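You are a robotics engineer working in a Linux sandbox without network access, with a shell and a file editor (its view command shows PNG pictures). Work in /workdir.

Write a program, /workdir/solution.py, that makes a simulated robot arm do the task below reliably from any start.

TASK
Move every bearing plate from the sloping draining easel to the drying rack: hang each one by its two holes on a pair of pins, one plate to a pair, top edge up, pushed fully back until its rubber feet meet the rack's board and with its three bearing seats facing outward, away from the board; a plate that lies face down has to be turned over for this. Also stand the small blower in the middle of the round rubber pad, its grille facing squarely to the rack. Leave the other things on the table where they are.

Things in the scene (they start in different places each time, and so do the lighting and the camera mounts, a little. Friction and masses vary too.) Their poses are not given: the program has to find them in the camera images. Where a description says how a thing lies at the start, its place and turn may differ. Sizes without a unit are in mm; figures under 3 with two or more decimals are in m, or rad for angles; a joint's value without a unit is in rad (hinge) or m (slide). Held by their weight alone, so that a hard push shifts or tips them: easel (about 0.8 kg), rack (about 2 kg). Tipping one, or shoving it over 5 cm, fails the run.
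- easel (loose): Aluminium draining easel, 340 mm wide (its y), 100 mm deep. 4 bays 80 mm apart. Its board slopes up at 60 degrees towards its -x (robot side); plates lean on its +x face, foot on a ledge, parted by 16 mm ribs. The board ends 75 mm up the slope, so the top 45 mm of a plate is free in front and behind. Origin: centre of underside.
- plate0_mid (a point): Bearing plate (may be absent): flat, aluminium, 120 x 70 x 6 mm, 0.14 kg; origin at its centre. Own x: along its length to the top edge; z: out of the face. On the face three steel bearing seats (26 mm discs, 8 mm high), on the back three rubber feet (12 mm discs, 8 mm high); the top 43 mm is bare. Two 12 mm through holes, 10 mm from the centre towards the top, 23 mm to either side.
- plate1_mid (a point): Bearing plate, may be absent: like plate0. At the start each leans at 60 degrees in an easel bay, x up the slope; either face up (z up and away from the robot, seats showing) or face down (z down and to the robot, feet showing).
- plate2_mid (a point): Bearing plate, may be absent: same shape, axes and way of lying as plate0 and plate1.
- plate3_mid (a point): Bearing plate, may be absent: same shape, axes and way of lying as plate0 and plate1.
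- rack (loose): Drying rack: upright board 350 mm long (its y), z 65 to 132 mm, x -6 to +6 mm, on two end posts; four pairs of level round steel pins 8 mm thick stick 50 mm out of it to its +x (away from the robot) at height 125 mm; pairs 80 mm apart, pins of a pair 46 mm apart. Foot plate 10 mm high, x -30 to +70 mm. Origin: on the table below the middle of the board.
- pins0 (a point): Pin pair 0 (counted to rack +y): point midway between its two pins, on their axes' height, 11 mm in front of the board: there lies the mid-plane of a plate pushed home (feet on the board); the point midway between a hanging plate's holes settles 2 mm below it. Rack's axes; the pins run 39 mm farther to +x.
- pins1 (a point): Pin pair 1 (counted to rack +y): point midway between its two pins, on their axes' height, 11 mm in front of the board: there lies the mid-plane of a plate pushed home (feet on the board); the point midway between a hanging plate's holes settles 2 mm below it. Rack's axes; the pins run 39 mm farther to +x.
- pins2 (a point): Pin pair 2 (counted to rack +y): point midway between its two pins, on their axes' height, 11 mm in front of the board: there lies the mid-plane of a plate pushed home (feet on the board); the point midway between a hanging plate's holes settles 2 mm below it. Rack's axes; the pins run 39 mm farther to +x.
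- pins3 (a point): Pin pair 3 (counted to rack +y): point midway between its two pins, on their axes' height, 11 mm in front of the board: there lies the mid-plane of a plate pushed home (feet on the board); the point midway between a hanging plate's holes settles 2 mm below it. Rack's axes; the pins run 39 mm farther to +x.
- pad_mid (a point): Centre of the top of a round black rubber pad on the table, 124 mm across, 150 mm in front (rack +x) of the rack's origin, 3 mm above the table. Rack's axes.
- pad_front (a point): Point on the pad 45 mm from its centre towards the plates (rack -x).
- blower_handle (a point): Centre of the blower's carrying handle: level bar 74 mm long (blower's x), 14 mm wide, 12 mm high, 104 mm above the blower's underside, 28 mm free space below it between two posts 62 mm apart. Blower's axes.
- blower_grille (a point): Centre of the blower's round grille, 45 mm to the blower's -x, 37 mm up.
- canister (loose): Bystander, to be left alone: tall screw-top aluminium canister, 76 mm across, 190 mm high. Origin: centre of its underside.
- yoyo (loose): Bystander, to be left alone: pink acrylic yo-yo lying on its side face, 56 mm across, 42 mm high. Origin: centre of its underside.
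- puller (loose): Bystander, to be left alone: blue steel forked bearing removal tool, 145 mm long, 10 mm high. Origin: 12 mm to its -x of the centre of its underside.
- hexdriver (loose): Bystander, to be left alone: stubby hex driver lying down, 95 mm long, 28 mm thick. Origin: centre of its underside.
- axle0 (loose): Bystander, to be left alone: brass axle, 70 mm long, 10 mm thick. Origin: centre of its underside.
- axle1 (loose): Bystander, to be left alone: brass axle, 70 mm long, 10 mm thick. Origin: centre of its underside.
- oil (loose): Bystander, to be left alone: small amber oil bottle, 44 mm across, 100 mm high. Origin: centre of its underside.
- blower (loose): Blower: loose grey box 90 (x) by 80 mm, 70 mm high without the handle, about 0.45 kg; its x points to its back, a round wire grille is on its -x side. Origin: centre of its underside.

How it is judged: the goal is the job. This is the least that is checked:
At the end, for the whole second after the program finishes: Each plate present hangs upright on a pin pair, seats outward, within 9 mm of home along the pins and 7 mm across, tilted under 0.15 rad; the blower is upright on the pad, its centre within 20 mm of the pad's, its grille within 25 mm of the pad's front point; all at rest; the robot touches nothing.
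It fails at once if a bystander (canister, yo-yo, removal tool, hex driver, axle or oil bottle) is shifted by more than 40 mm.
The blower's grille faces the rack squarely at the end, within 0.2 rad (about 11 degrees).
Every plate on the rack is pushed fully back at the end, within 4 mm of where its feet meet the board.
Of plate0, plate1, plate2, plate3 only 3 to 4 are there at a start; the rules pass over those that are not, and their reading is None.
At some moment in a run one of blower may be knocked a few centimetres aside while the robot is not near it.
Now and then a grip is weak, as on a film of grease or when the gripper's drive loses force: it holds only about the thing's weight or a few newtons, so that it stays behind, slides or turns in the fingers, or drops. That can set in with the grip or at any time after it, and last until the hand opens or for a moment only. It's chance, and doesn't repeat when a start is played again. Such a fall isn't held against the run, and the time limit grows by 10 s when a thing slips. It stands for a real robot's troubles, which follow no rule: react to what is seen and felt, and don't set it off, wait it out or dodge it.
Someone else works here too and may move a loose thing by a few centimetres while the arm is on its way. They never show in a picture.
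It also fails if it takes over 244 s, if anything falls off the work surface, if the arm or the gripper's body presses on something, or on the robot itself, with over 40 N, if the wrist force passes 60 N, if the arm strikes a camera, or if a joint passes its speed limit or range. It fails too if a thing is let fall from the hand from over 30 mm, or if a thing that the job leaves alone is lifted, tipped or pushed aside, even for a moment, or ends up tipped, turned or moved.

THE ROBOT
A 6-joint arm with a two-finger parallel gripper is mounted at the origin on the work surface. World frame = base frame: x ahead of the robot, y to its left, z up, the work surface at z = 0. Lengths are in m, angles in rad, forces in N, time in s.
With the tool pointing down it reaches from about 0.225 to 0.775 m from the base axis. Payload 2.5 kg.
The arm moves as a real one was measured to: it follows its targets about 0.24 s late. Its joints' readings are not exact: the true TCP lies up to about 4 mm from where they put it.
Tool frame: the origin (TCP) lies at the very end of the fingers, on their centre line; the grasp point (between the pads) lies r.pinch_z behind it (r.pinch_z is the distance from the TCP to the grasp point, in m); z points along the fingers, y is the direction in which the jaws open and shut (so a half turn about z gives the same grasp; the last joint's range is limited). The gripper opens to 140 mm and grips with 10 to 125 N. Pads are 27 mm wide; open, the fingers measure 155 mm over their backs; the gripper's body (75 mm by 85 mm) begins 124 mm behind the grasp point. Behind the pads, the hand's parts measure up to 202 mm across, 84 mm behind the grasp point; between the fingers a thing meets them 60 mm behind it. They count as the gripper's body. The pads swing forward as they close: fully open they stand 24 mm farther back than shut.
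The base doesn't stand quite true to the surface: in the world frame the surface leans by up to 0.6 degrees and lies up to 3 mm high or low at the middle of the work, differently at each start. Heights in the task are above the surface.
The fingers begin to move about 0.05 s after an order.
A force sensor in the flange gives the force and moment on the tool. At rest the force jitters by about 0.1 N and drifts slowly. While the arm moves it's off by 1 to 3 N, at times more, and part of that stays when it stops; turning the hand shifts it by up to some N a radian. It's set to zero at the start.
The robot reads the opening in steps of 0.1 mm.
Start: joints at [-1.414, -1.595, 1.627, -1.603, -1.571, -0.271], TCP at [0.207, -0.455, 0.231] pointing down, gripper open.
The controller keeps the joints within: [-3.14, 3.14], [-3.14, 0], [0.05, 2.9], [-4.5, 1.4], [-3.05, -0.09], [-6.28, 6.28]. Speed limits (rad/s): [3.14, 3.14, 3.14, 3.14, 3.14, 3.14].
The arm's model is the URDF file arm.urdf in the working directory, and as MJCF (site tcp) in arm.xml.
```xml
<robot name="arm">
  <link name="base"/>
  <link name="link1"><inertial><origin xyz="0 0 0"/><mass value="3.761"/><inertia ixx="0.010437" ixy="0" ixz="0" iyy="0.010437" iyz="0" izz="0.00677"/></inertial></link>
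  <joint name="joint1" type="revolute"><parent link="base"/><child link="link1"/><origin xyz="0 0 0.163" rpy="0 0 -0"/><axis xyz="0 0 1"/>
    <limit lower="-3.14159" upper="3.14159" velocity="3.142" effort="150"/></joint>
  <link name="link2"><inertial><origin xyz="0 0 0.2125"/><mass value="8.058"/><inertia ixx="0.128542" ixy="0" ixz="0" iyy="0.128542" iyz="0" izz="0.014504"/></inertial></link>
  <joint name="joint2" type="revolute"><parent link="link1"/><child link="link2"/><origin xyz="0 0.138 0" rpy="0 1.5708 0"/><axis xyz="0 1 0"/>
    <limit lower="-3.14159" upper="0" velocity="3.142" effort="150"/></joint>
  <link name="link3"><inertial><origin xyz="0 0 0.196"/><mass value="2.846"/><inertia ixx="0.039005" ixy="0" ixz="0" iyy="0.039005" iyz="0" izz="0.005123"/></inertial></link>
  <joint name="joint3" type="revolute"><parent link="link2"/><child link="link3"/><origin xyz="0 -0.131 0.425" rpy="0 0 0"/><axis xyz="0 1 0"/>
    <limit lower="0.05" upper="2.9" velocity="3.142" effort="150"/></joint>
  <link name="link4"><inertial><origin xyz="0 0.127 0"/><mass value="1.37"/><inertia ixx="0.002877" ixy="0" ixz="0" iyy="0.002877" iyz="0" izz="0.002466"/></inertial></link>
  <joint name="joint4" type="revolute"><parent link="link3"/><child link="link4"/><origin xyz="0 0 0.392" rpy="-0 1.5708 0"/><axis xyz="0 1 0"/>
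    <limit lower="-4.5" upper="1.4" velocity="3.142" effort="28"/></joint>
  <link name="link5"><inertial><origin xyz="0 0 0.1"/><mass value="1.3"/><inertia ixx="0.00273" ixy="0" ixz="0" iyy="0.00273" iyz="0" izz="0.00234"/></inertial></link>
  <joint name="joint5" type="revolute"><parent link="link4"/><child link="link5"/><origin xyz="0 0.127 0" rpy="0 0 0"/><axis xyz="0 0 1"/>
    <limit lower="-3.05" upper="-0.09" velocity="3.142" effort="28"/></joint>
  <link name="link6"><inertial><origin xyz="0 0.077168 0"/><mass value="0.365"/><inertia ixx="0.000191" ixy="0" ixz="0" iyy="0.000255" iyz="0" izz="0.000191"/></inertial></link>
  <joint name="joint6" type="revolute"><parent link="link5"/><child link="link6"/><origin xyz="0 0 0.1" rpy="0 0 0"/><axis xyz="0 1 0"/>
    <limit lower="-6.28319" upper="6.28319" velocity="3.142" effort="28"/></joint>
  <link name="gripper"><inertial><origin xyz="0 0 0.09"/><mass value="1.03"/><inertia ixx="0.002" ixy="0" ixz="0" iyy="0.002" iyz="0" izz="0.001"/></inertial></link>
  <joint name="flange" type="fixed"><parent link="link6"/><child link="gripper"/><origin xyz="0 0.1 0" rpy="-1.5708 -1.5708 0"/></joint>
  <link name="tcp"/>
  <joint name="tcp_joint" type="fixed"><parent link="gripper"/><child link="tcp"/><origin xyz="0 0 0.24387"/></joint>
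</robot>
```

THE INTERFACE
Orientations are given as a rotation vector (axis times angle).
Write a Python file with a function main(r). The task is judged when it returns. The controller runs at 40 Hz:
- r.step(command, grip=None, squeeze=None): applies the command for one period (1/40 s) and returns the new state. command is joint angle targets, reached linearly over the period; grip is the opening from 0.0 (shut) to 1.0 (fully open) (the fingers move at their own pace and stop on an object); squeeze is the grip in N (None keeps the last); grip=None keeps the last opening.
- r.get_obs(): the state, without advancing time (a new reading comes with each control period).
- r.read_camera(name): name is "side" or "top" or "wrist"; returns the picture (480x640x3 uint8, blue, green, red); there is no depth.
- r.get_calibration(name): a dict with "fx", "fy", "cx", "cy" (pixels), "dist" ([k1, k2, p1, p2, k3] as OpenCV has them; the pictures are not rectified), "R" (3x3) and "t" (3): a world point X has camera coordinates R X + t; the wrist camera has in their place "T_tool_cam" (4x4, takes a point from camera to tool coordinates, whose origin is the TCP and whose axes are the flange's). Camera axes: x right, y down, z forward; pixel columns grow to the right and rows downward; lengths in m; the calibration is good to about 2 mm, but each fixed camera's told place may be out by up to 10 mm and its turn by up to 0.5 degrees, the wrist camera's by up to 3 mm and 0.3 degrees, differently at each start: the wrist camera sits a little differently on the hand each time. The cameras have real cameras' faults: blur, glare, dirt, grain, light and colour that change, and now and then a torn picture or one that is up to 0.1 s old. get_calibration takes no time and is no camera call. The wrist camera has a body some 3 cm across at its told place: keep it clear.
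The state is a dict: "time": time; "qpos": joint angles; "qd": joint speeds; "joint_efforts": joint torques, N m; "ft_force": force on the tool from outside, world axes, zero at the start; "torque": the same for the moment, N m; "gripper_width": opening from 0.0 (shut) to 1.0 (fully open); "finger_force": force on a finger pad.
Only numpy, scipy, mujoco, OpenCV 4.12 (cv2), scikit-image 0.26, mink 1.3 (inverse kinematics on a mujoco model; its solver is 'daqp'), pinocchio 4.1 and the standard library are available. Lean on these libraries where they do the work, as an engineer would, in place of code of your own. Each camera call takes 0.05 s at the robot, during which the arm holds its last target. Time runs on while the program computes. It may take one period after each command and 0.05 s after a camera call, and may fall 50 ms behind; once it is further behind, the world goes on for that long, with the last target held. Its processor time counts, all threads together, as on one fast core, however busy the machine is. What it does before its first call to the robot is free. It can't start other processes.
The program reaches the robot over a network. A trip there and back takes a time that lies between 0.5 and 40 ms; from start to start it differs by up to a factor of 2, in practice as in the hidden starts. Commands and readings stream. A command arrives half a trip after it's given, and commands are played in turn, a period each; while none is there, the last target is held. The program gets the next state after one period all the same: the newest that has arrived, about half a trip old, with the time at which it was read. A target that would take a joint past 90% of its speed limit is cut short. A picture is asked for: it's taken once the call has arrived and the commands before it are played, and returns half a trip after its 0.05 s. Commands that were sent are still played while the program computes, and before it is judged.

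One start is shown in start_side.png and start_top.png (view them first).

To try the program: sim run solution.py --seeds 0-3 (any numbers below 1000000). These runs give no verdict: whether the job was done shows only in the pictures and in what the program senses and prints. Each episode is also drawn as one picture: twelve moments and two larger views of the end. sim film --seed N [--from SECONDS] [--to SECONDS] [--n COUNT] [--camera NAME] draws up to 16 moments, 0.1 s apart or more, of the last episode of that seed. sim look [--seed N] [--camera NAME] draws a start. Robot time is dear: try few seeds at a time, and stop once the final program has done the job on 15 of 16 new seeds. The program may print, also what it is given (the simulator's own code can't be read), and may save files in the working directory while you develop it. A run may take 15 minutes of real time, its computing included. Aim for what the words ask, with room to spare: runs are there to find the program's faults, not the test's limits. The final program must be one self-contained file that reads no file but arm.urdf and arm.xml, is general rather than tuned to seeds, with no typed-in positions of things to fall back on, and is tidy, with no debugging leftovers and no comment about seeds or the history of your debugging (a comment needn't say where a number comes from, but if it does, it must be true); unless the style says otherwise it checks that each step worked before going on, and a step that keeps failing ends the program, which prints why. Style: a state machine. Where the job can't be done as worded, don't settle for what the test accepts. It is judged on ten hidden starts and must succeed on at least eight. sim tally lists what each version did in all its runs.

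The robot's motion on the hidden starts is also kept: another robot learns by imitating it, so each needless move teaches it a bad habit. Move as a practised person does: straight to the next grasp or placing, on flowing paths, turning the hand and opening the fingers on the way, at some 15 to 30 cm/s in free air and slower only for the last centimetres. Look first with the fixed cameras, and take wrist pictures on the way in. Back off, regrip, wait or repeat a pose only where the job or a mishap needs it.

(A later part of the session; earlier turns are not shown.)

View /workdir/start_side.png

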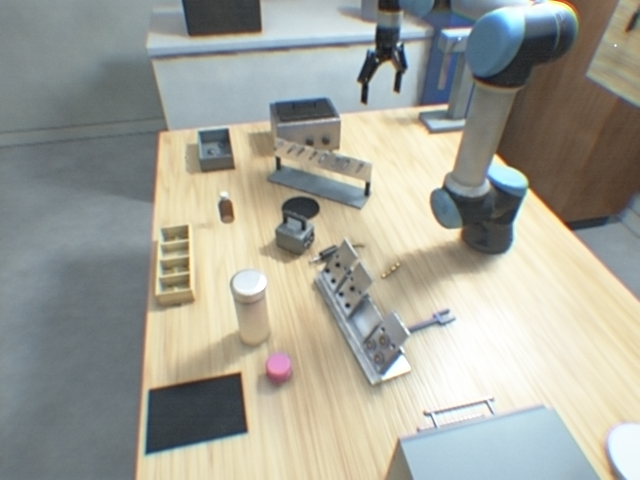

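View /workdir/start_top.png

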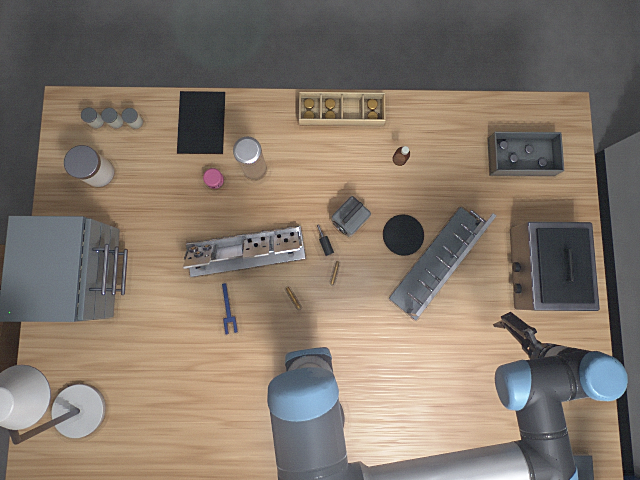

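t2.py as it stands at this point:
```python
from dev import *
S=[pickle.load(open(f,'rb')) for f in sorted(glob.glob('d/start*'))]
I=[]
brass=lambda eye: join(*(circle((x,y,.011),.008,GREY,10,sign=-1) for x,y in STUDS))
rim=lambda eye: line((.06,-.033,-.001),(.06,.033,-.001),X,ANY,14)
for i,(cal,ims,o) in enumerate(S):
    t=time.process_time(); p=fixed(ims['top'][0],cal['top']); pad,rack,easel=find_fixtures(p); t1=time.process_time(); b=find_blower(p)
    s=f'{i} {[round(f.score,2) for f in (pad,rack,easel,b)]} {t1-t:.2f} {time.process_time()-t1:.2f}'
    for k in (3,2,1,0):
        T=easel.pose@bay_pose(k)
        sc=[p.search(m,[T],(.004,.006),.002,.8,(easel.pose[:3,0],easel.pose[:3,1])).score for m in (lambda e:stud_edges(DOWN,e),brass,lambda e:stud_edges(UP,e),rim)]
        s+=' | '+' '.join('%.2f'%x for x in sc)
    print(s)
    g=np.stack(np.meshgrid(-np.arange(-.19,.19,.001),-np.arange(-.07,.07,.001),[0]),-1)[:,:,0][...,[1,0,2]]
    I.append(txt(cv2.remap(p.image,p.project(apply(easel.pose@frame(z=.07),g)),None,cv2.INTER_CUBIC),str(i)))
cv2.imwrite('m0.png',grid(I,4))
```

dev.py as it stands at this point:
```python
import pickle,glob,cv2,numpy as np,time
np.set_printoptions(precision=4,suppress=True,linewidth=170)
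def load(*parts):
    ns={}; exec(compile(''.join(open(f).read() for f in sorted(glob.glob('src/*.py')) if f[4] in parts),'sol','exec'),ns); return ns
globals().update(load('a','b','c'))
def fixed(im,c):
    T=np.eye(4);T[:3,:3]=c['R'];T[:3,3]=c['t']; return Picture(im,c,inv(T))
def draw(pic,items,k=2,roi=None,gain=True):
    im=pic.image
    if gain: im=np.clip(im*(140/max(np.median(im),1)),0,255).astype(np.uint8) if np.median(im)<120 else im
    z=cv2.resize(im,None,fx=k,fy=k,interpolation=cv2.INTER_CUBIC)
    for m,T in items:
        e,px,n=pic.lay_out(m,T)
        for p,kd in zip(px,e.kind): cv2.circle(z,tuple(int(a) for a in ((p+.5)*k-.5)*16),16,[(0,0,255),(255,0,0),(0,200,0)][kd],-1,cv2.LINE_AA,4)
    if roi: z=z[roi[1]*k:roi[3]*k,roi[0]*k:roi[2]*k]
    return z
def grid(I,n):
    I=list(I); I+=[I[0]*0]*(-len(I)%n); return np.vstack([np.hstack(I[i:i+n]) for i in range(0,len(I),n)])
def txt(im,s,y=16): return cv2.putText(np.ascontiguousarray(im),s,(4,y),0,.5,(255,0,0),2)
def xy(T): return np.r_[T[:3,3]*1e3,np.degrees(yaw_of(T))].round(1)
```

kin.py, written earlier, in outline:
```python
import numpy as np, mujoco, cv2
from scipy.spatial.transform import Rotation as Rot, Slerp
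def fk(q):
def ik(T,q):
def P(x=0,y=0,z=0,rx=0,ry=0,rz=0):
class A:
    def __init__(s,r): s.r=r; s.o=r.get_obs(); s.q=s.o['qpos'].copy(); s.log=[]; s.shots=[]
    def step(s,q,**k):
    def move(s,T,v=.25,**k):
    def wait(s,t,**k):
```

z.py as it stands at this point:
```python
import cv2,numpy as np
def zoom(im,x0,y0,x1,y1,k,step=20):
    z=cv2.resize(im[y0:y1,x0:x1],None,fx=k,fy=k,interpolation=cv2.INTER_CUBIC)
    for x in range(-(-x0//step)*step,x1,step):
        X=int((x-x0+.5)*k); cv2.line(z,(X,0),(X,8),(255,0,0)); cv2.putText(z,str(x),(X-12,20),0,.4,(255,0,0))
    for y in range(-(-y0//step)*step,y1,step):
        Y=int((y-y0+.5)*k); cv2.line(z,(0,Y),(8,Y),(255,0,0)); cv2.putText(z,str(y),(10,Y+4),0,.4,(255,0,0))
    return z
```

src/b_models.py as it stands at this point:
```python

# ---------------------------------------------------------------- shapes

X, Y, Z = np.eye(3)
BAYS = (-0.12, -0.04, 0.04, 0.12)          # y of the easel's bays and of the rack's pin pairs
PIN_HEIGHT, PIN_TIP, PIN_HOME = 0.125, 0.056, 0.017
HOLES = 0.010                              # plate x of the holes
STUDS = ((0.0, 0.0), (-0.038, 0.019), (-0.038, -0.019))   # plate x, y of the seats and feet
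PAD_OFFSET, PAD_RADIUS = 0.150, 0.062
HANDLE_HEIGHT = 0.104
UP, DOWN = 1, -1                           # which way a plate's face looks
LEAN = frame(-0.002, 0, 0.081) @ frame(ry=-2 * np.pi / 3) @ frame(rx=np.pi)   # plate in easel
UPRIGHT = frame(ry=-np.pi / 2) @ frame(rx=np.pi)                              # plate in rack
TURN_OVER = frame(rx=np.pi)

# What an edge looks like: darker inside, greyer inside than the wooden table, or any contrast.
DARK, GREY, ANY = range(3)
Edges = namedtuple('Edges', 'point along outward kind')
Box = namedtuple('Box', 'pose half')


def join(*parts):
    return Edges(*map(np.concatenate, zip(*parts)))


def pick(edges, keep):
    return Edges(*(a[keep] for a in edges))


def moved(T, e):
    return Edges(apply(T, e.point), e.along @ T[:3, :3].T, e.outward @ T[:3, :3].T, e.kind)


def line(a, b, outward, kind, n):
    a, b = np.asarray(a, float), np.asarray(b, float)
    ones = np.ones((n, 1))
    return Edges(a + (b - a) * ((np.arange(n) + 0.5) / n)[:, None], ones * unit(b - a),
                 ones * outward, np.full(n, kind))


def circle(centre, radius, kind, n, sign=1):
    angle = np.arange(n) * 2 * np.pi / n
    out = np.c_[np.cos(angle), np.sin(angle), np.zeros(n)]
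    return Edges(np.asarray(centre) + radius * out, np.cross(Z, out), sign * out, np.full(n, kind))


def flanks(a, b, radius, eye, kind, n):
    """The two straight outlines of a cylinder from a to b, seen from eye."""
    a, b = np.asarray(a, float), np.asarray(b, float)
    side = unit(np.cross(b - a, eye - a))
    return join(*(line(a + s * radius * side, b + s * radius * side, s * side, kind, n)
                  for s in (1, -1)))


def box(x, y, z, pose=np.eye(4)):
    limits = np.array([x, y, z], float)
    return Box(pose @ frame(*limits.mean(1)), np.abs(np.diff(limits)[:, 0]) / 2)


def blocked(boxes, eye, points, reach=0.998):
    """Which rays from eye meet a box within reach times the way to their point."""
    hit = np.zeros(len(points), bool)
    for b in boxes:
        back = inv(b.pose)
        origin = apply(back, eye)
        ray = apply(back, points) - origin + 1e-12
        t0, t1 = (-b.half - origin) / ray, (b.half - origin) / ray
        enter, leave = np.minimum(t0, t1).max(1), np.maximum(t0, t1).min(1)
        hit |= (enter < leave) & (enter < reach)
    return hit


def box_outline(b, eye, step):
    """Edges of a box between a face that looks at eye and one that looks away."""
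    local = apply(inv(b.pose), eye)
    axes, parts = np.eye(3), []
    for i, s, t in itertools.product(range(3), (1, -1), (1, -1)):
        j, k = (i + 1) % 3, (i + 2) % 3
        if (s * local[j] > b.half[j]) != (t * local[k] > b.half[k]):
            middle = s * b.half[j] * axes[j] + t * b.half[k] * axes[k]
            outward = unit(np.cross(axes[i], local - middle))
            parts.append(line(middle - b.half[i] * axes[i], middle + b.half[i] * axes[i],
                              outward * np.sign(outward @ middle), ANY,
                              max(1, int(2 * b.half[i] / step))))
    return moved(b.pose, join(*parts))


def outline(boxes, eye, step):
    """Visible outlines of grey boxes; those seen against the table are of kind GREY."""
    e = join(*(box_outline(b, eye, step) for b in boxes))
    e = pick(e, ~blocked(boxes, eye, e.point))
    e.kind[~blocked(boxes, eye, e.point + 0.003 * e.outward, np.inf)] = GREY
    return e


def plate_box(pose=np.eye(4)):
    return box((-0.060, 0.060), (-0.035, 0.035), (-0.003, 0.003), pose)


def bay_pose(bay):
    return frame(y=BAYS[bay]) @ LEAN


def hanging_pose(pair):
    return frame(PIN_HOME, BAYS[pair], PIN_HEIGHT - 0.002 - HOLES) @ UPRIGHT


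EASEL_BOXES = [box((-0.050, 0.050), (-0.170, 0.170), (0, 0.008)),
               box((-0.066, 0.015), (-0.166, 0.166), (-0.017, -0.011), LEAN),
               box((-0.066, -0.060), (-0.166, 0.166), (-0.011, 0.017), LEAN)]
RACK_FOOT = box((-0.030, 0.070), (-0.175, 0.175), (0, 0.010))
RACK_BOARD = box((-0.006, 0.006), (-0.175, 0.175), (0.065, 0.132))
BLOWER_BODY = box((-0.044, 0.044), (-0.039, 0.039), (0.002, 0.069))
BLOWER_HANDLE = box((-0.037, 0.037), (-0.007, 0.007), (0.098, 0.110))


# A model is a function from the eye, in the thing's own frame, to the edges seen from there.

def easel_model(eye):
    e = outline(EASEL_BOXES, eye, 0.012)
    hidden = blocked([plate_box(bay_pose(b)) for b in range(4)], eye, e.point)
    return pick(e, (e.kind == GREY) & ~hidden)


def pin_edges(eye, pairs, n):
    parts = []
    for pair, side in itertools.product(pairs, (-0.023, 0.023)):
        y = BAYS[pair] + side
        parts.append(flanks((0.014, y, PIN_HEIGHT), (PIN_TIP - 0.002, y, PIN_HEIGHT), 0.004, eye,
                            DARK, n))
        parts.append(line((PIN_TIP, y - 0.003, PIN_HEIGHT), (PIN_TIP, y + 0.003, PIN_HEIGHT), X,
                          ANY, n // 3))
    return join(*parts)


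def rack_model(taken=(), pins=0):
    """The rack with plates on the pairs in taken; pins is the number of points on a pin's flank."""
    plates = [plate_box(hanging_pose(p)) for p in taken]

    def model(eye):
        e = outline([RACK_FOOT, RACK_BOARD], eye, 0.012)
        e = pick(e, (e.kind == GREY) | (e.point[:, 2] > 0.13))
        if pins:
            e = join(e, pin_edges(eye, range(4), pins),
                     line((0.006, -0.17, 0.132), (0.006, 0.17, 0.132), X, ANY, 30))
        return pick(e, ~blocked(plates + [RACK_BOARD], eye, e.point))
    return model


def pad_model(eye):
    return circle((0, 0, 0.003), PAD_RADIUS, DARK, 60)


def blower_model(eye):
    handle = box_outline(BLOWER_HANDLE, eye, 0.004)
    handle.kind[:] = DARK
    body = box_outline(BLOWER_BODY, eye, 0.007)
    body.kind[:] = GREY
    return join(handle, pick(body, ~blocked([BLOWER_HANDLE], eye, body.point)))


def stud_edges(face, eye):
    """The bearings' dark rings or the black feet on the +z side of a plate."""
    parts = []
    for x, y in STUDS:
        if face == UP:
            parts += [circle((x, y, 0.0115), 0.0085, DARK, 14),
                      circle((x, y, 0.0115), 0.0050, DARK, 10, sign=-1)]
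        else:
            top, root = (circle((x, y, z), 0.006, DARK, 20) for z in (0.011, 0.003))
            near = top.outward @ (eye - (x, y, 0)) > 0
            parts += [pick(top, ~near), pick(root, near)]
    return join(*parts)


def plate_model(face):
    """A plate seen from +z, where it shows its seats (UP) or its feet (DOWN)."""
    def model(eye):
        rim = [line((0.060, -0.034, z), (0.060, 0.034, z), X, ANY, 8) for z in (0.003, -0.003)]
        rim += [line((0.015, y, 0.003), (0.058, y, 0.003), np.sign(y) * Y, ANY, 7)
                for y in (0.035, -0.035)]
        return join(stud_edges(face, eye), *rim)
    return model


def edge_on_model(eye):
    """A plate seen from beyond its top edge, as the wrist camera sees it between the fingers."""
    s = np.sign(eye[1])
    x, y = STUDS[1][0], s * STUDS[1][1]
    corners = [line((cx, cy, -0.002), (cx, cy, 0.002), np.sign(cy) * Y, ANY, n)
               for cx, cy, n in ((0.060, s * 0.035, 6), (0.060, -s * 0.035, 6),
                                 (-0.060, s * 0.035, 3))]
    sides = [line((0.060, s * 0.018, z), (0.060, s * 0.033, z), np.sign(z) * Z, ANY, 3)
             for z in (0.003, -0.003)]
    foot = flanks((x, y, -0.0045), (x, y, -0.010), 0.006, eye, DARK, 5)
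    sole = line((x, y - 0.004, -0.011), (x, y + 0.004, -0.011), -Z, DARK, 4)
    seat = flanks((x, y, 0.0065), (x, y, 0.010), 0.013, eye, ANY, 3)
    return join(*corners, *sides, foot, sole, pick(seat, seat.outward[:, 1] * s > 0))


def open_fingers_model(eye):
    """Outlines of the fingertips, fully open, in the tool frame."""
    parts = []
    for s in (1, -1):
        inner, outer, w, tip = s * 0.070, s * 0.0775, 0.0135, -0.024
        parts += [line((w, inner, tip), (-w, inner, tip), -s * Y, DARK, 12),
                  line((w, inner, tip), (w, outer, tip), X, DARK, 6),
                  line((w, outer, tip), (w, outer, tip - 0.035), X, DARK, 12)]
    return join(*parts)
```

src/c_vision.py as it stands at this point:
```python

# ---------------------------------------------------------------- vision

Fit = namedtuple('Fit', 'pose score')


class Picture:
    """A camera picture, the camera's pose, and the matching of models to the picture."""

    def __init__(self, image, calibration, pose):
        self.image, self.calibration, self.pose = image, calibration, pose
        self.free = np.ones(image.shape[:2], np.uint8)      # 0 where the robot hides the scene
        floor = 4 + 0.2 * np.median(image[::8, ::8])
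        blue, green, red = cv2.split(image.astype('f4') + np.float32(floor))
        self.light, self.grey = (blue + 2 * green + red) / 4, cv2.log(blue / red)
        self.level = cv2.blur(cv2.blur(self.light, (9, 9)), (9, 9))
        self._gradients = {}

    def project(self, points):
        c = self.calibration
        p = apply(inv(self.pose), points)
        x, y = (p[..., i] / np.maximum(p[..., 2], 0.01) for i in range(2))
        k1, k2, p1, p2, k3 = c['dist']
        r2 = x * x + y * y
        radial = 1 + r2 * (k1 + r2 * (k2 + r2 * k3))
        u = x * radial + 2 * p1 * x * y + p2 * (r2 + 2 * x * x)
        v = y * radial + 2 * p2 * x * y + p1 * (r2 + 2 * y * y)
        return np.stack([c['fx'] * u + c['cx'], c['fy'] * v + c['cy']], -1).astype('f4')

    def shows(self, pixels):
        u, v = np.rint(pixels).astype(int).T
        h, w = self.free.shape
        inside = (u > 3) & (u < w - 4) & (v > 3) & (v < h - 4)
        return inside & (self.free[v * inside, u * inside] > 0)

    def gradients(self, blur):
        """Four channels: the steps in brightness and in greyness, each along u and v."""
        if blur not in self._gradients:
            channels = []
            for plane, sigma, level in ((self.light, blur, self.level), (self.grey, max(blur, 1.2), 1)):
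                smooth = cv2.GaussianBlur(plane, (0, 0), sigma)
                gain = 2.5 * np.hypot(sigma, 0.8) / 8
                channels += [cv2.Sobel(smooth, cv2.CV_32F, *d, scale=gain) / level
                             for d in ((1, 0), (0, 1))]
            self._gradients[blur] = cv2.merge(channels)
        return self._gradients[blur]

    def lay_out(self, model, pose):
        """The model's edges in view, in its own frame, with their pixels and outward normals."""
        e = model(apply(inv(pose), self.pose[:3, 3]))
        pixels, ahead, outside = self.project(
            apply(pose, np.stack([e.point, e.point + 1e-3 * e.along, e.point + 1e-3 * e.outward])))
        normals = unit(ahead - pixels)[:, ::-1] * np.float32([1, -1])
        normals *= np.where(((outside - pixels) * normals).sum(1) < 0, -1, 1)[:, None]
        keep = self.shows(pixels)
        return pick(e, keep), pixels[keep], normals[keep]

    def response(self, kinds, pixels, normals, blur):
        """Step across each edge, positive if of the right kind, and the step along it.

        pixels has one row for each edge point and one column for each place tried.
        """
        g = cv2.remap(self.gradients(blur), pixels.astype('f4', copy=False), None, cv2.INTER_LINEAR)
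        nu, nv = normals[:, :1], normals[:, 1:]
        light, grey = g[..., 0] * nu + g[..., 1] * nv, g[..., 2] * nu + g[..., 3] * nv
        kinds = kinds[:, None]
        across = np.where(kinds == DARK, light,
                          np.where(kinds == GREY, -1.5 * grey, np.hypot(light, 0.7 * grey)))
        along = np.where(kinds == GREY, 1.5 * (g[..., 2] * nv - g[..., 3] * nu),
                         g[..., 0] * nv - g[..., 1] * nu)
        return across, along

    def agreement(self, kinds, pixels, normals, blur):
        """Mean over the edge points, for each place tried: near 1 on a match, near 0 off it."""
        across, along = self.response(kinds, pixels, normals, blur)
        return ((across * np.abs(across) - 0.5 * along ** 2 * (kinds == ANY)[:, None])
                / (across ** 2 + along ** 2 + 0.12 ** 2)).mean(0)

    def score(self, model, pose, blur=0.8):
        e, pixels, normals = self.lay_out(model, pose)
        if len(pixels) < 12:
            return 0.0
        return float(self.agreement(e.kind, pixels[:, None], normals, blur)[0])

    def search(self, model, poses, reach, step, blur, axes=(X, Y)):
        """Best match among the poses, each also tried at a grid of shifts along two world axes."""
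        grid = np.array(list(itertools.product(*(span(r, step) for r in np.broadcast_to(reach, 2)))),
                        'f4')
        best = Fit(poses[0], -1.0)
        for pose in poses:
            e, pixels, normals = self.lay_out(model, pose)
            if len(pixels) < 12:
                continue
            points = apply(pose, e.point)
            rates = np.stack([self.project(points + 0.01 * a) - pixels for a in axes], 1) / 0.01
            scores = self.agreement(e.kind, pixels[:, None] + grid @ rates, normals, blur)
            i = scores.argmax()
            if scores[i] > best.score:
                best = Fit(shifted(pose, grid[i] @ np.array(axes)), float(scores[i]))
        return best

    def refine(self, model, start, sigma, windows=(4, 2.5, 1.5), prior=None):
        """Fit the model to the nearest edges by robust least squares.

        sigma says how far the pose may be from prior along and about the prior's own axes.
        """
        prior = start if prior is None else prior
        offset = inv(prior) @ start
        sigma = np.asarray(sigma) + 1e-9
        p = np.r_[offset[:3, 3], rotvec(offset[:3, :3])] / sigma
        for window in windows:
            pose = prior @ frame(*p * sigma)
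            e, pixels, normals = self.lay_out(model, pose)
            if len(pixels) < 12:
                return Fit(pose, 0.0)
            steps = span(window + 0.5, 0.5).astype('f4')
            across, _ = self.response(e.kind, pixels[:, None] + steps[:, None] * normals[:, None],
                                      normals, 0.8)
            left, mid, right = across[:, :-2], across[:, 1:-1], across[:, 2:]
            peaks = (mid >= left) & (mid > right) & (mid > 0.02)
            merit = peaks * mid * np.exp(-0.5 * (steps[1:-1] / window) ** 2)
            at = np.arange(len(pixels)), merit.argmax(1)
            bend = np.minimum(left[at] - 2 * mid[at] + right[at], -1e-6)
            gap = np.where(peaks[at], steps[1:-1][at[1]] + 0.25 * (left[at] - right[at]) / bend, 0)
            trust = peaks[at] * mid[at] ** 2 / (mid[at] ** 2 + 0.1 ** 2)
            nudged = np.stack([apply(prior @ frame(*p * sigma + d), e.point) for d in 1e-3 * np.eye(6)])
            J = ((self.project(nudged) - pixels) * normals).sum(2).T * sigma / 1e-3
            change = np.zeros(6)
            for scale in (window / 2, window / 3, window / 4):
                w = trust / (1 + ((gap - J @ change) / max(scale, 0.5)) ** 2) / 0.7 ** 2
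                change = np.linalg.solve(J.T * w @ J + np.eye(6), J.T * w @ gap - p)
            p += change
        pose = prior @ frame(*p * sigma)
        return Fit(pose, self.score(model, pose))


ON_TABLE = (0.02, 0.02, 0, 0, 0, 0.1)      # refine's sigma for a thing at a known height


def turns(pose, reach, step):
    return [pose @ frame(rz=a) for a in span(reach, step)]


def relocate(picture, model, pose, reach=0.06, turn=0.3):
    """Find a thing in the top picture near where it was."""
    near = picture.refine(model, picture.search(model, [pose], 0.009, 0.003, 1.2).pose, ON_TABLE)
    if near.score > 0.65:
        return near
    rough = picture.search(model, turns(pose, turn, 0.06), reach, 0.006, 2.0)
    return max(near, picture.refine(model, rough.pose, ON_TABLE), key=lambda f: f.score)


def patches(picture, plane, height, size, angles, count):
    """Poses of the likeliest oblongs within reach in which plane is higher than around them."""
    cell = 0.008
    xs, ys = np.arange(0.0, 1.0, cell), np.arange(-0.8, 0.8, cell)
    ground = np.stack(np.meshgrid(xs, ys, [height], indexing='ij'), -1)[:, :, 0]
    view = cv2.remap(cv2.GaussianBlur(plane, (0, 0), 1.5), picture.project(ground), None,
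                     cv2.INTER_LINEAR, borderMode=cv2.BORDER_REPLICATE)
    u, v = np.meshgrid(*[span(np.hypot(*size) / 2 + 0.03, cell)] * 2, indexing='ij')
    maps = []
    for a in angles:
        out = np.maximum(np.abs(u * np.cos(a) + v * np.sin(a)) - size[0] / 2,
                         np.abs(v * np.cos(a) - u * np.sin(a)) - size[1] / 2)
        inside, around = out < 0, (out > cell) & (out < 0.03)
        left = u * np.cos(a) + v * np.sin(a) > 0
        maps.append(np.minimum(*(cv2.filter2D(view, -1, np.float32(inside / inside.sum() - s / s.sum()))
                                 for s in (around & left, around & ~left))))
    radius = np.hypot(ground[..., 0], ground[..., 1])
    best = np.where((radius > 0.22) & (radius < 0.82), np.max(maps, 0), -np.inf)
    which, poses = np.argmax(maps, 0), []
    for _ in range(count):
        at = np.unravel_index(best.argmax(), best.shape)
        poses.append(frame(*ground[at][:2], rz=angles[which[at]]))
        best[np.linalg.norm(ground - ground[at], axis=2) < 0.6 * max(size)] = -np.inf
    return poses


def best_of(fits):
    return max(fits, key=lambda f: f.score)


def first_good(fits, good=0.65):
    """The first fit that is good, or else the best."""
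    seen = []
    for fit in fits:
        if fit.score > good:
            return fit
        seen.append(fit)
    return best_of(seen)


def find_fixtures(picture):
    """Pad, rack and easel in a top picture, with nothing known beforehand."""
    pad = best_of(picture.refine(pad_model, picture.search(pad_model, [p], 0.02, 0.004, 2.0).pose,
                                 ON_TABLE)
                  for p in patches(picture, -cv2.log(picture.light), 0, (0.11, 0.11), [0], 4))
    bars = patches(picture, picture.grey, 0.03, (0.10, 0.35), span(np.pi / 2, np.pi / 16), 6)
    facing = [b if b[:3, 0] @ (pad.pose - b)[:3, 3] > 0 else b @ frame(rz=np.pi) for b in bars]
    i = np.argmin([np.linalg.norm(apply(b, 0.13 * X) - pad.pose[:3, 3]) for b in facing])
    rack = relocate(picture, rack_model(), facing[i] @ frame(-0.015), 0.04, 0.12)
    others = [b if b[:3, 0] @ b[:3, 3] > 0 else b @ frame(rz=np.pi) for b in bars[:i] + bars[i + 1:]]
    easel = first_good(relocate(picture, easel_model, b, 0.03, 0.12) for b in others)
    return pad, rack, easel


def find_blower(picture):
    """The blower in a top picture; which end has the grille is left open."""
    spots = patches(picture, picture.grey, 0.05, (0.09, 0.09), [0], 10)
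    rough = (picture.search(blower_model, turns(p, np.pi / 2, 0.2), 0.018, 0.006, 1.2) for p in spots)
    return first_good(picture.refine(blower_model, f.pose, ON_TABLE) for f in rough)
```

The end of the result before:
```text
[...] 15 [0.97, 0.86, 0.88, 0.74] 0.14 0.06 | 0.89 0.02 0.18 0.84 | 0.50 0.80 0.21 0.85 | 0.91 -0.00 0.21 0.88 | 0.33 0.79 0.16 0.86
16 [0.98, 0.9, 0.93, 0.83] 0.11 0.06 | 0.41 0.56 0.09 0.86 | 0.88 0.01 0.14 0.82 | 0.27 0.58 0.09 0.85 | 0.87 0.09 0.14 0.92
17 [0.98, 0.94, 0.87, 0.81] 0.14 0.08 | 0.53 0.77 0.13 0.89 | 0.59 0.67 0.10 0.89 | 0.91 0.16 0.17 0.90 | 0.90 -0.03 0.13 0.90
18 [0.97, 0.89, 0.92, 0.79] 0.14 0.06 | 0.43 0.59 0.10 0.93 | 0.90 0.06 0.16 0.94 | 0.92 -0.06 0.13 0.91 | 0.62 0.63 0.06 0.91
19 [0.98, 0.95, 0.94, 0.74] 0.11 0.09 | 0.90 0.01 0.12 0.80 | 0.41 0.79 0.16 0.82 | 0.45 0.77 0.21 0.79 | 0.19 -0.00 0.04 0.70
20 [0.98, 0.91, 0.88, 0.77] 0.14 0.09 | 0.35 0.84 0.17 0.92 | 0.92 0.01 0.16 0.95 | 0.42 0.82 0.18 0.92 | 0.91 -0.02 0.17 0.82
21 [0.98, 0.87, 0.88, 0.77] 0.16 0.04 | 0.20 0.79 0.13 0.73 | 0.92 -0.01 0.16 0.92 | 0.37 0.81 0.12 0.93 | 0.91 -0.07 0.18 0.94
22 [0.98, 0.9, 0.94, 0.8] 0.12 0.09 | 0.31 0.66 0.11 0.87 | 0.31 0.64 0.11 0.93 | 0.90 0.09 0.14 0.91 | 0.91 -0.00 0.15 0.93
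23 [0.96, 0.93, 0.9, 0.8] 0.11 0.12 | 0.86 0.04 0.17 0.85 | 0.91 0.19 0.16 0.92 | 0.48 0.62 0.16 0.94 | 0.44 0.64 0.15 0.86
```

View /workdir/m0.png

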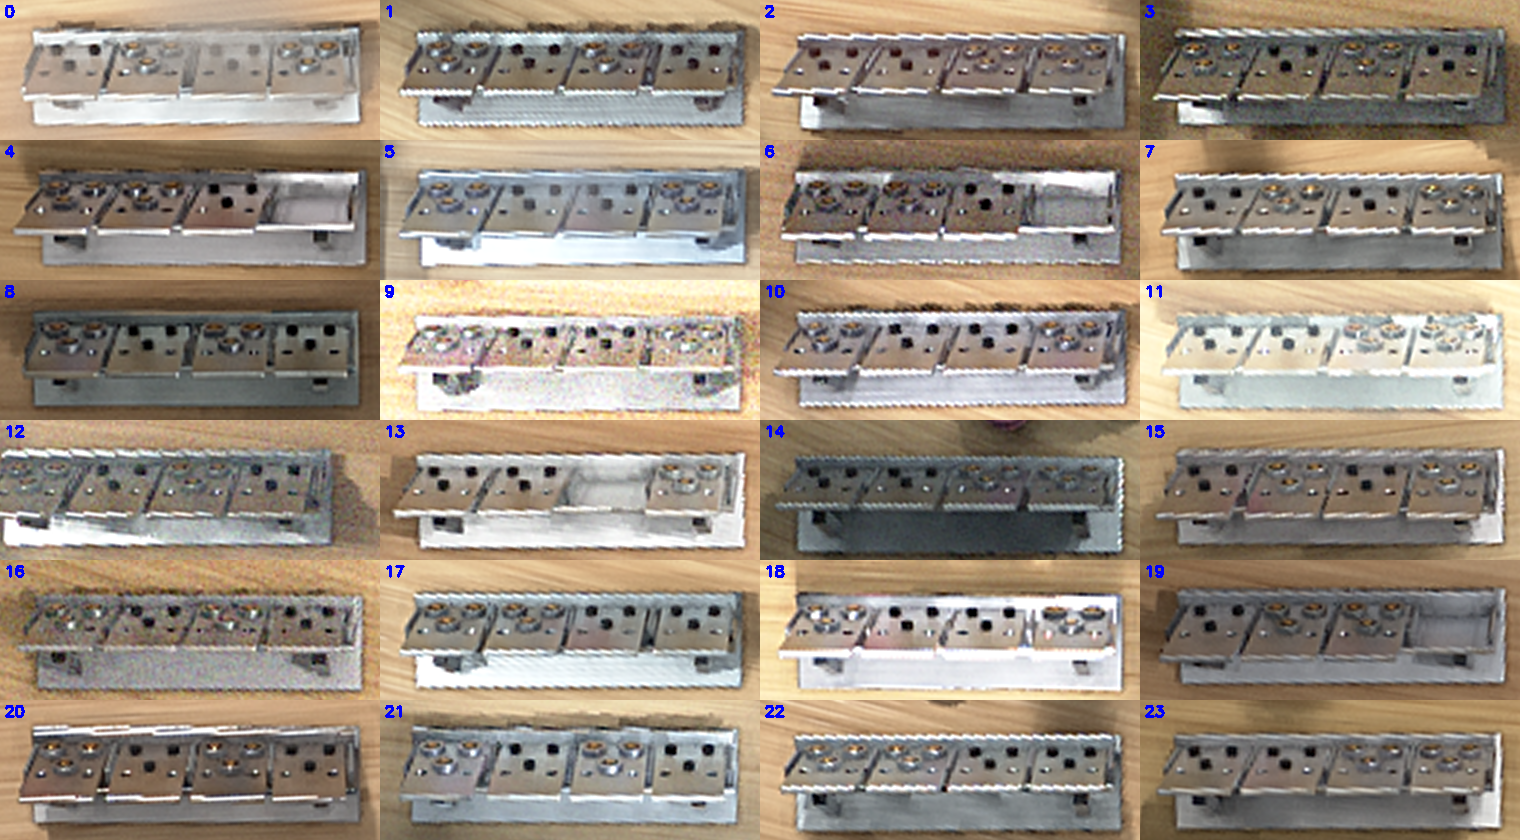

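```bash
cd /workdir; python - <<'E'
s=open('src/b_models.py').read()
s=s.replace("max(1, int(2 * b.half[i] / step))))","min(max(1, int(2 * b.half[i] / step)), 20)))")
s=s.replace("outline(EASEL_BOXES, eye, 0.012)","outline(EASEL_BOXES, eye, 0.006)").replace("outline([RACK_FOOT, RACK_BOARD], eye, 0.012)","outline([RACK_FOOT, RACK_BOARD], eye, 0.006)")
s=s.replace('''def plate_model(face):''','''def feet_model(eye):
    return stud_edges(DOWN, eye)


def brass_model(eye):
    """The bearings as the top camera sees them: three yellow spots on grey."""
    return join(*(circle((x, y, 0.011), 0.008, GREY, 10, sign=-1) for x, y in STUDS))


def plate_model(face):''')
s=s.replace("inner, outer, w, tip = s * 0.070, s * 0.0775, 0.0135, -0.024","inner, outer, w, tip = s * 0.070, s * 0.0775, 0.0135, -0.0243")
open('src/b_models.py','w').write(s)
s=open('src/c_vision.py').read()
a=s.index("    near = picture.refine(model, picture.search(model, [pose], 0.009"); b=s.index("def patches")
s=s[:a]+'''    rough = picture.search(model, turns(pose, turn, 0.06), reach, 0.006, 2.0)
    return picture.refine(model, rough.pose, ON_TABLE)


'''+s[b:]
s=s.replace("relocate(picture, easel_model, b, 0.03, 0.12)","relocate(picture, easel_model, b, 0.06, 0.12)").replace("frame(-0.015), 0.04, 0.12)","frame(-0.015), 0.06, 0.12)")
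open('src/c_vision.py','w').write(s)
E
OMP_NUM_THREADS=1 python t2.py | cut -c1-45; cat > t3.py <<'E'
from dev import *
from kin import fk
from z import zoom
cal,sh,log=pickle.load(open('d/p1.pkl','rb')); cal,sh2,log=pickle.load(open('d/p2.pkl','rb'))
c=cal['wrist']; cam=inv(frame(-.0024,.001,-.0014))@c['T_tool_cam']
W={s[0]:s for s in sh+sh2 if s[1]=='wrist'}
R=frame(.5086,-.2974,-.0005,rz=np.radians(57.3))
for n in ('rack_hi','pad','hover1'):
    p=Picture(W[n][2],c,fk(W[n][3]['qpos'])@cam); p.free[256:]=0
    for y in (-.017,.017,.063):
        g=np.stack(np.meshgrid(np.arange(.03,.05,.001),y+span(.008,.0005),[.125],indexing='ij'),-1)[:,:,0]
        print(n,y,cv2.remap(p.light,p.project(apply(R,g)),None,1).mean(0).round(0).astype(int))
cv2.imwrite('m0.png',np.hstack([zoom(W['blower'][2],240,150,370,300,6),zoom(W['easel_v2'][2],20,40,210,190,6)]))
E
python t3.py
```

View /workdir/m0.png

```text
0 [0.98, 0.89, 0.8, 0.76] 0.20 0.12 | 0.85 0.
1 [0.98, 0.92, 0.79, 0.8] 0.17 0.10 | 0.41 0.
2 [0.98, 0.88, 0.91, 0.75] 0.17 0.09 | 0.83 0
3 [0.98, 0.9, 0.77, 0.8] 0.15 0.06 | 0.30 0.7
4 [0.98, 0.84, 0.94, 0.8] 0.19 0.17 | 0.58 0.
5 [0.98, 0.9, 0.9, 0.77] 0.15 0.09 | 0.50 0.7
6 [0.98, 0.9, 0.82, 0.83] 0.17 0.09 | 0.57 0.
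7 [0.98, 0.91, 0.93, 0.79] 0.14 0.08 | 0.88 -
8 [0.98, 0.82, 0.94, 0.83] 0.17 0.06 | 0.39 0
9 [0.97, 0.82, 0.88, 0.73] 0.22 0.13 | 0.59 0
10 [0.98, 0.9, 0.93, 0.79] 0.19 0.10 | 0.68 0
11 [0.94, 0.69, 0.86, 0.66] 0.17 0.09 | 0.77 
12 [0.97, 0.87, 0.89, 0.71] 0.20 0.14 | 0.20 
13 [0.98, 0.85, 0.92, 0.8] 0.14 0.09 | 0.86 0
14 [0.97, 0.82, 0.92, 0.71] 0.16 0.06 | 0.79 
15 [0.97, 0.82, 0.81, 0.74] 0.15 0.06 | 0.88 
16 [0.98, 0.86, 0.91, 0.83] 0.13 0.07 | 0.41 
17 [0.98, 0.92, 0.81, 0.81] 0.16 0.09 | 0.54 
18 [0.97, 0.87, 0.92, 0.79] 0.15 0.06 | 0.44 
19 [0.98, 0.92, 0.9, 0.74] 0.13 0.09 | 0.90 0
20 [0.98, 0.89, 0.83, 0.77] 0.15 0.09 | 0.37 
21 [0.98, 0.82, 0.87, 0.77] 0.16 0.04 | 0.30 
22 [0.98, 0.89, 0.93, 0.8] 0.13 0.09 | 0.32 0
23 [0.96, 0.9, 0.83, 0.8] 0.13 0.11 | 0.88 0.
rack_hi -0.017 [231 231 231 231 231 230 223 208 186 175 176 193 214 232 250 263 268 270 270 260 243 226 213 214 220 226 229 230 230 231 231 232 232]
rack_hi 0.017 [233 232 231 231 231 229 223 211 192 175 172 180 199 221 237 254 265 267 266 260 248 233 222 219 226 232 236 237 238 238 237 236 234]
rack_hi 0.063 [234 234 234 233 233 230 225 212 197 182 174 176 188 207 223 238 251 260 260 259 251 240 225 217 222 229 235 238 239 239 238 239 239]
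pad -0.017 [225 225 224 223 223 222 218 209 192 177 169 173 188 210 235 259 266 264 255 239 220 205 199 199 209 218 223 224 225 225 225 226 226]
pad 0.017 [227 226 226 226 226 226 223 216 198 178 166 162 171 187 211 240 264 261 251 233 214 198 191 193 205 216 221 223 223 223 224 225 225]
pad 0.063 [223 223 223 223 222 220 217 208 193 175 165 160 169 184 210 234 253 264 254 240 222 206 194 194 198 208 217 220 223 222 222 223 222]
hover1 -0.017 [179 179 178 178 178 179 179 180 180 179 180 189 208 218 235 247 247 237 223 211 196 191 185 186 187 187 186 186 186 187 188 189 190]
hover1 0.017 [240 241 242 242 243 243 243 237 217 184 170 175 184 192 209 235 254 248 250 240 222 210 207 208 234 248 252 253 252 252 252 251 252]
hover1 0.063 [247 248 248 248 248 247 244 234 208 181 169 168 177 199 227 248 264 279 272 268 264 252 221 207 210 220 227 223 210 197 184 172 166]
```

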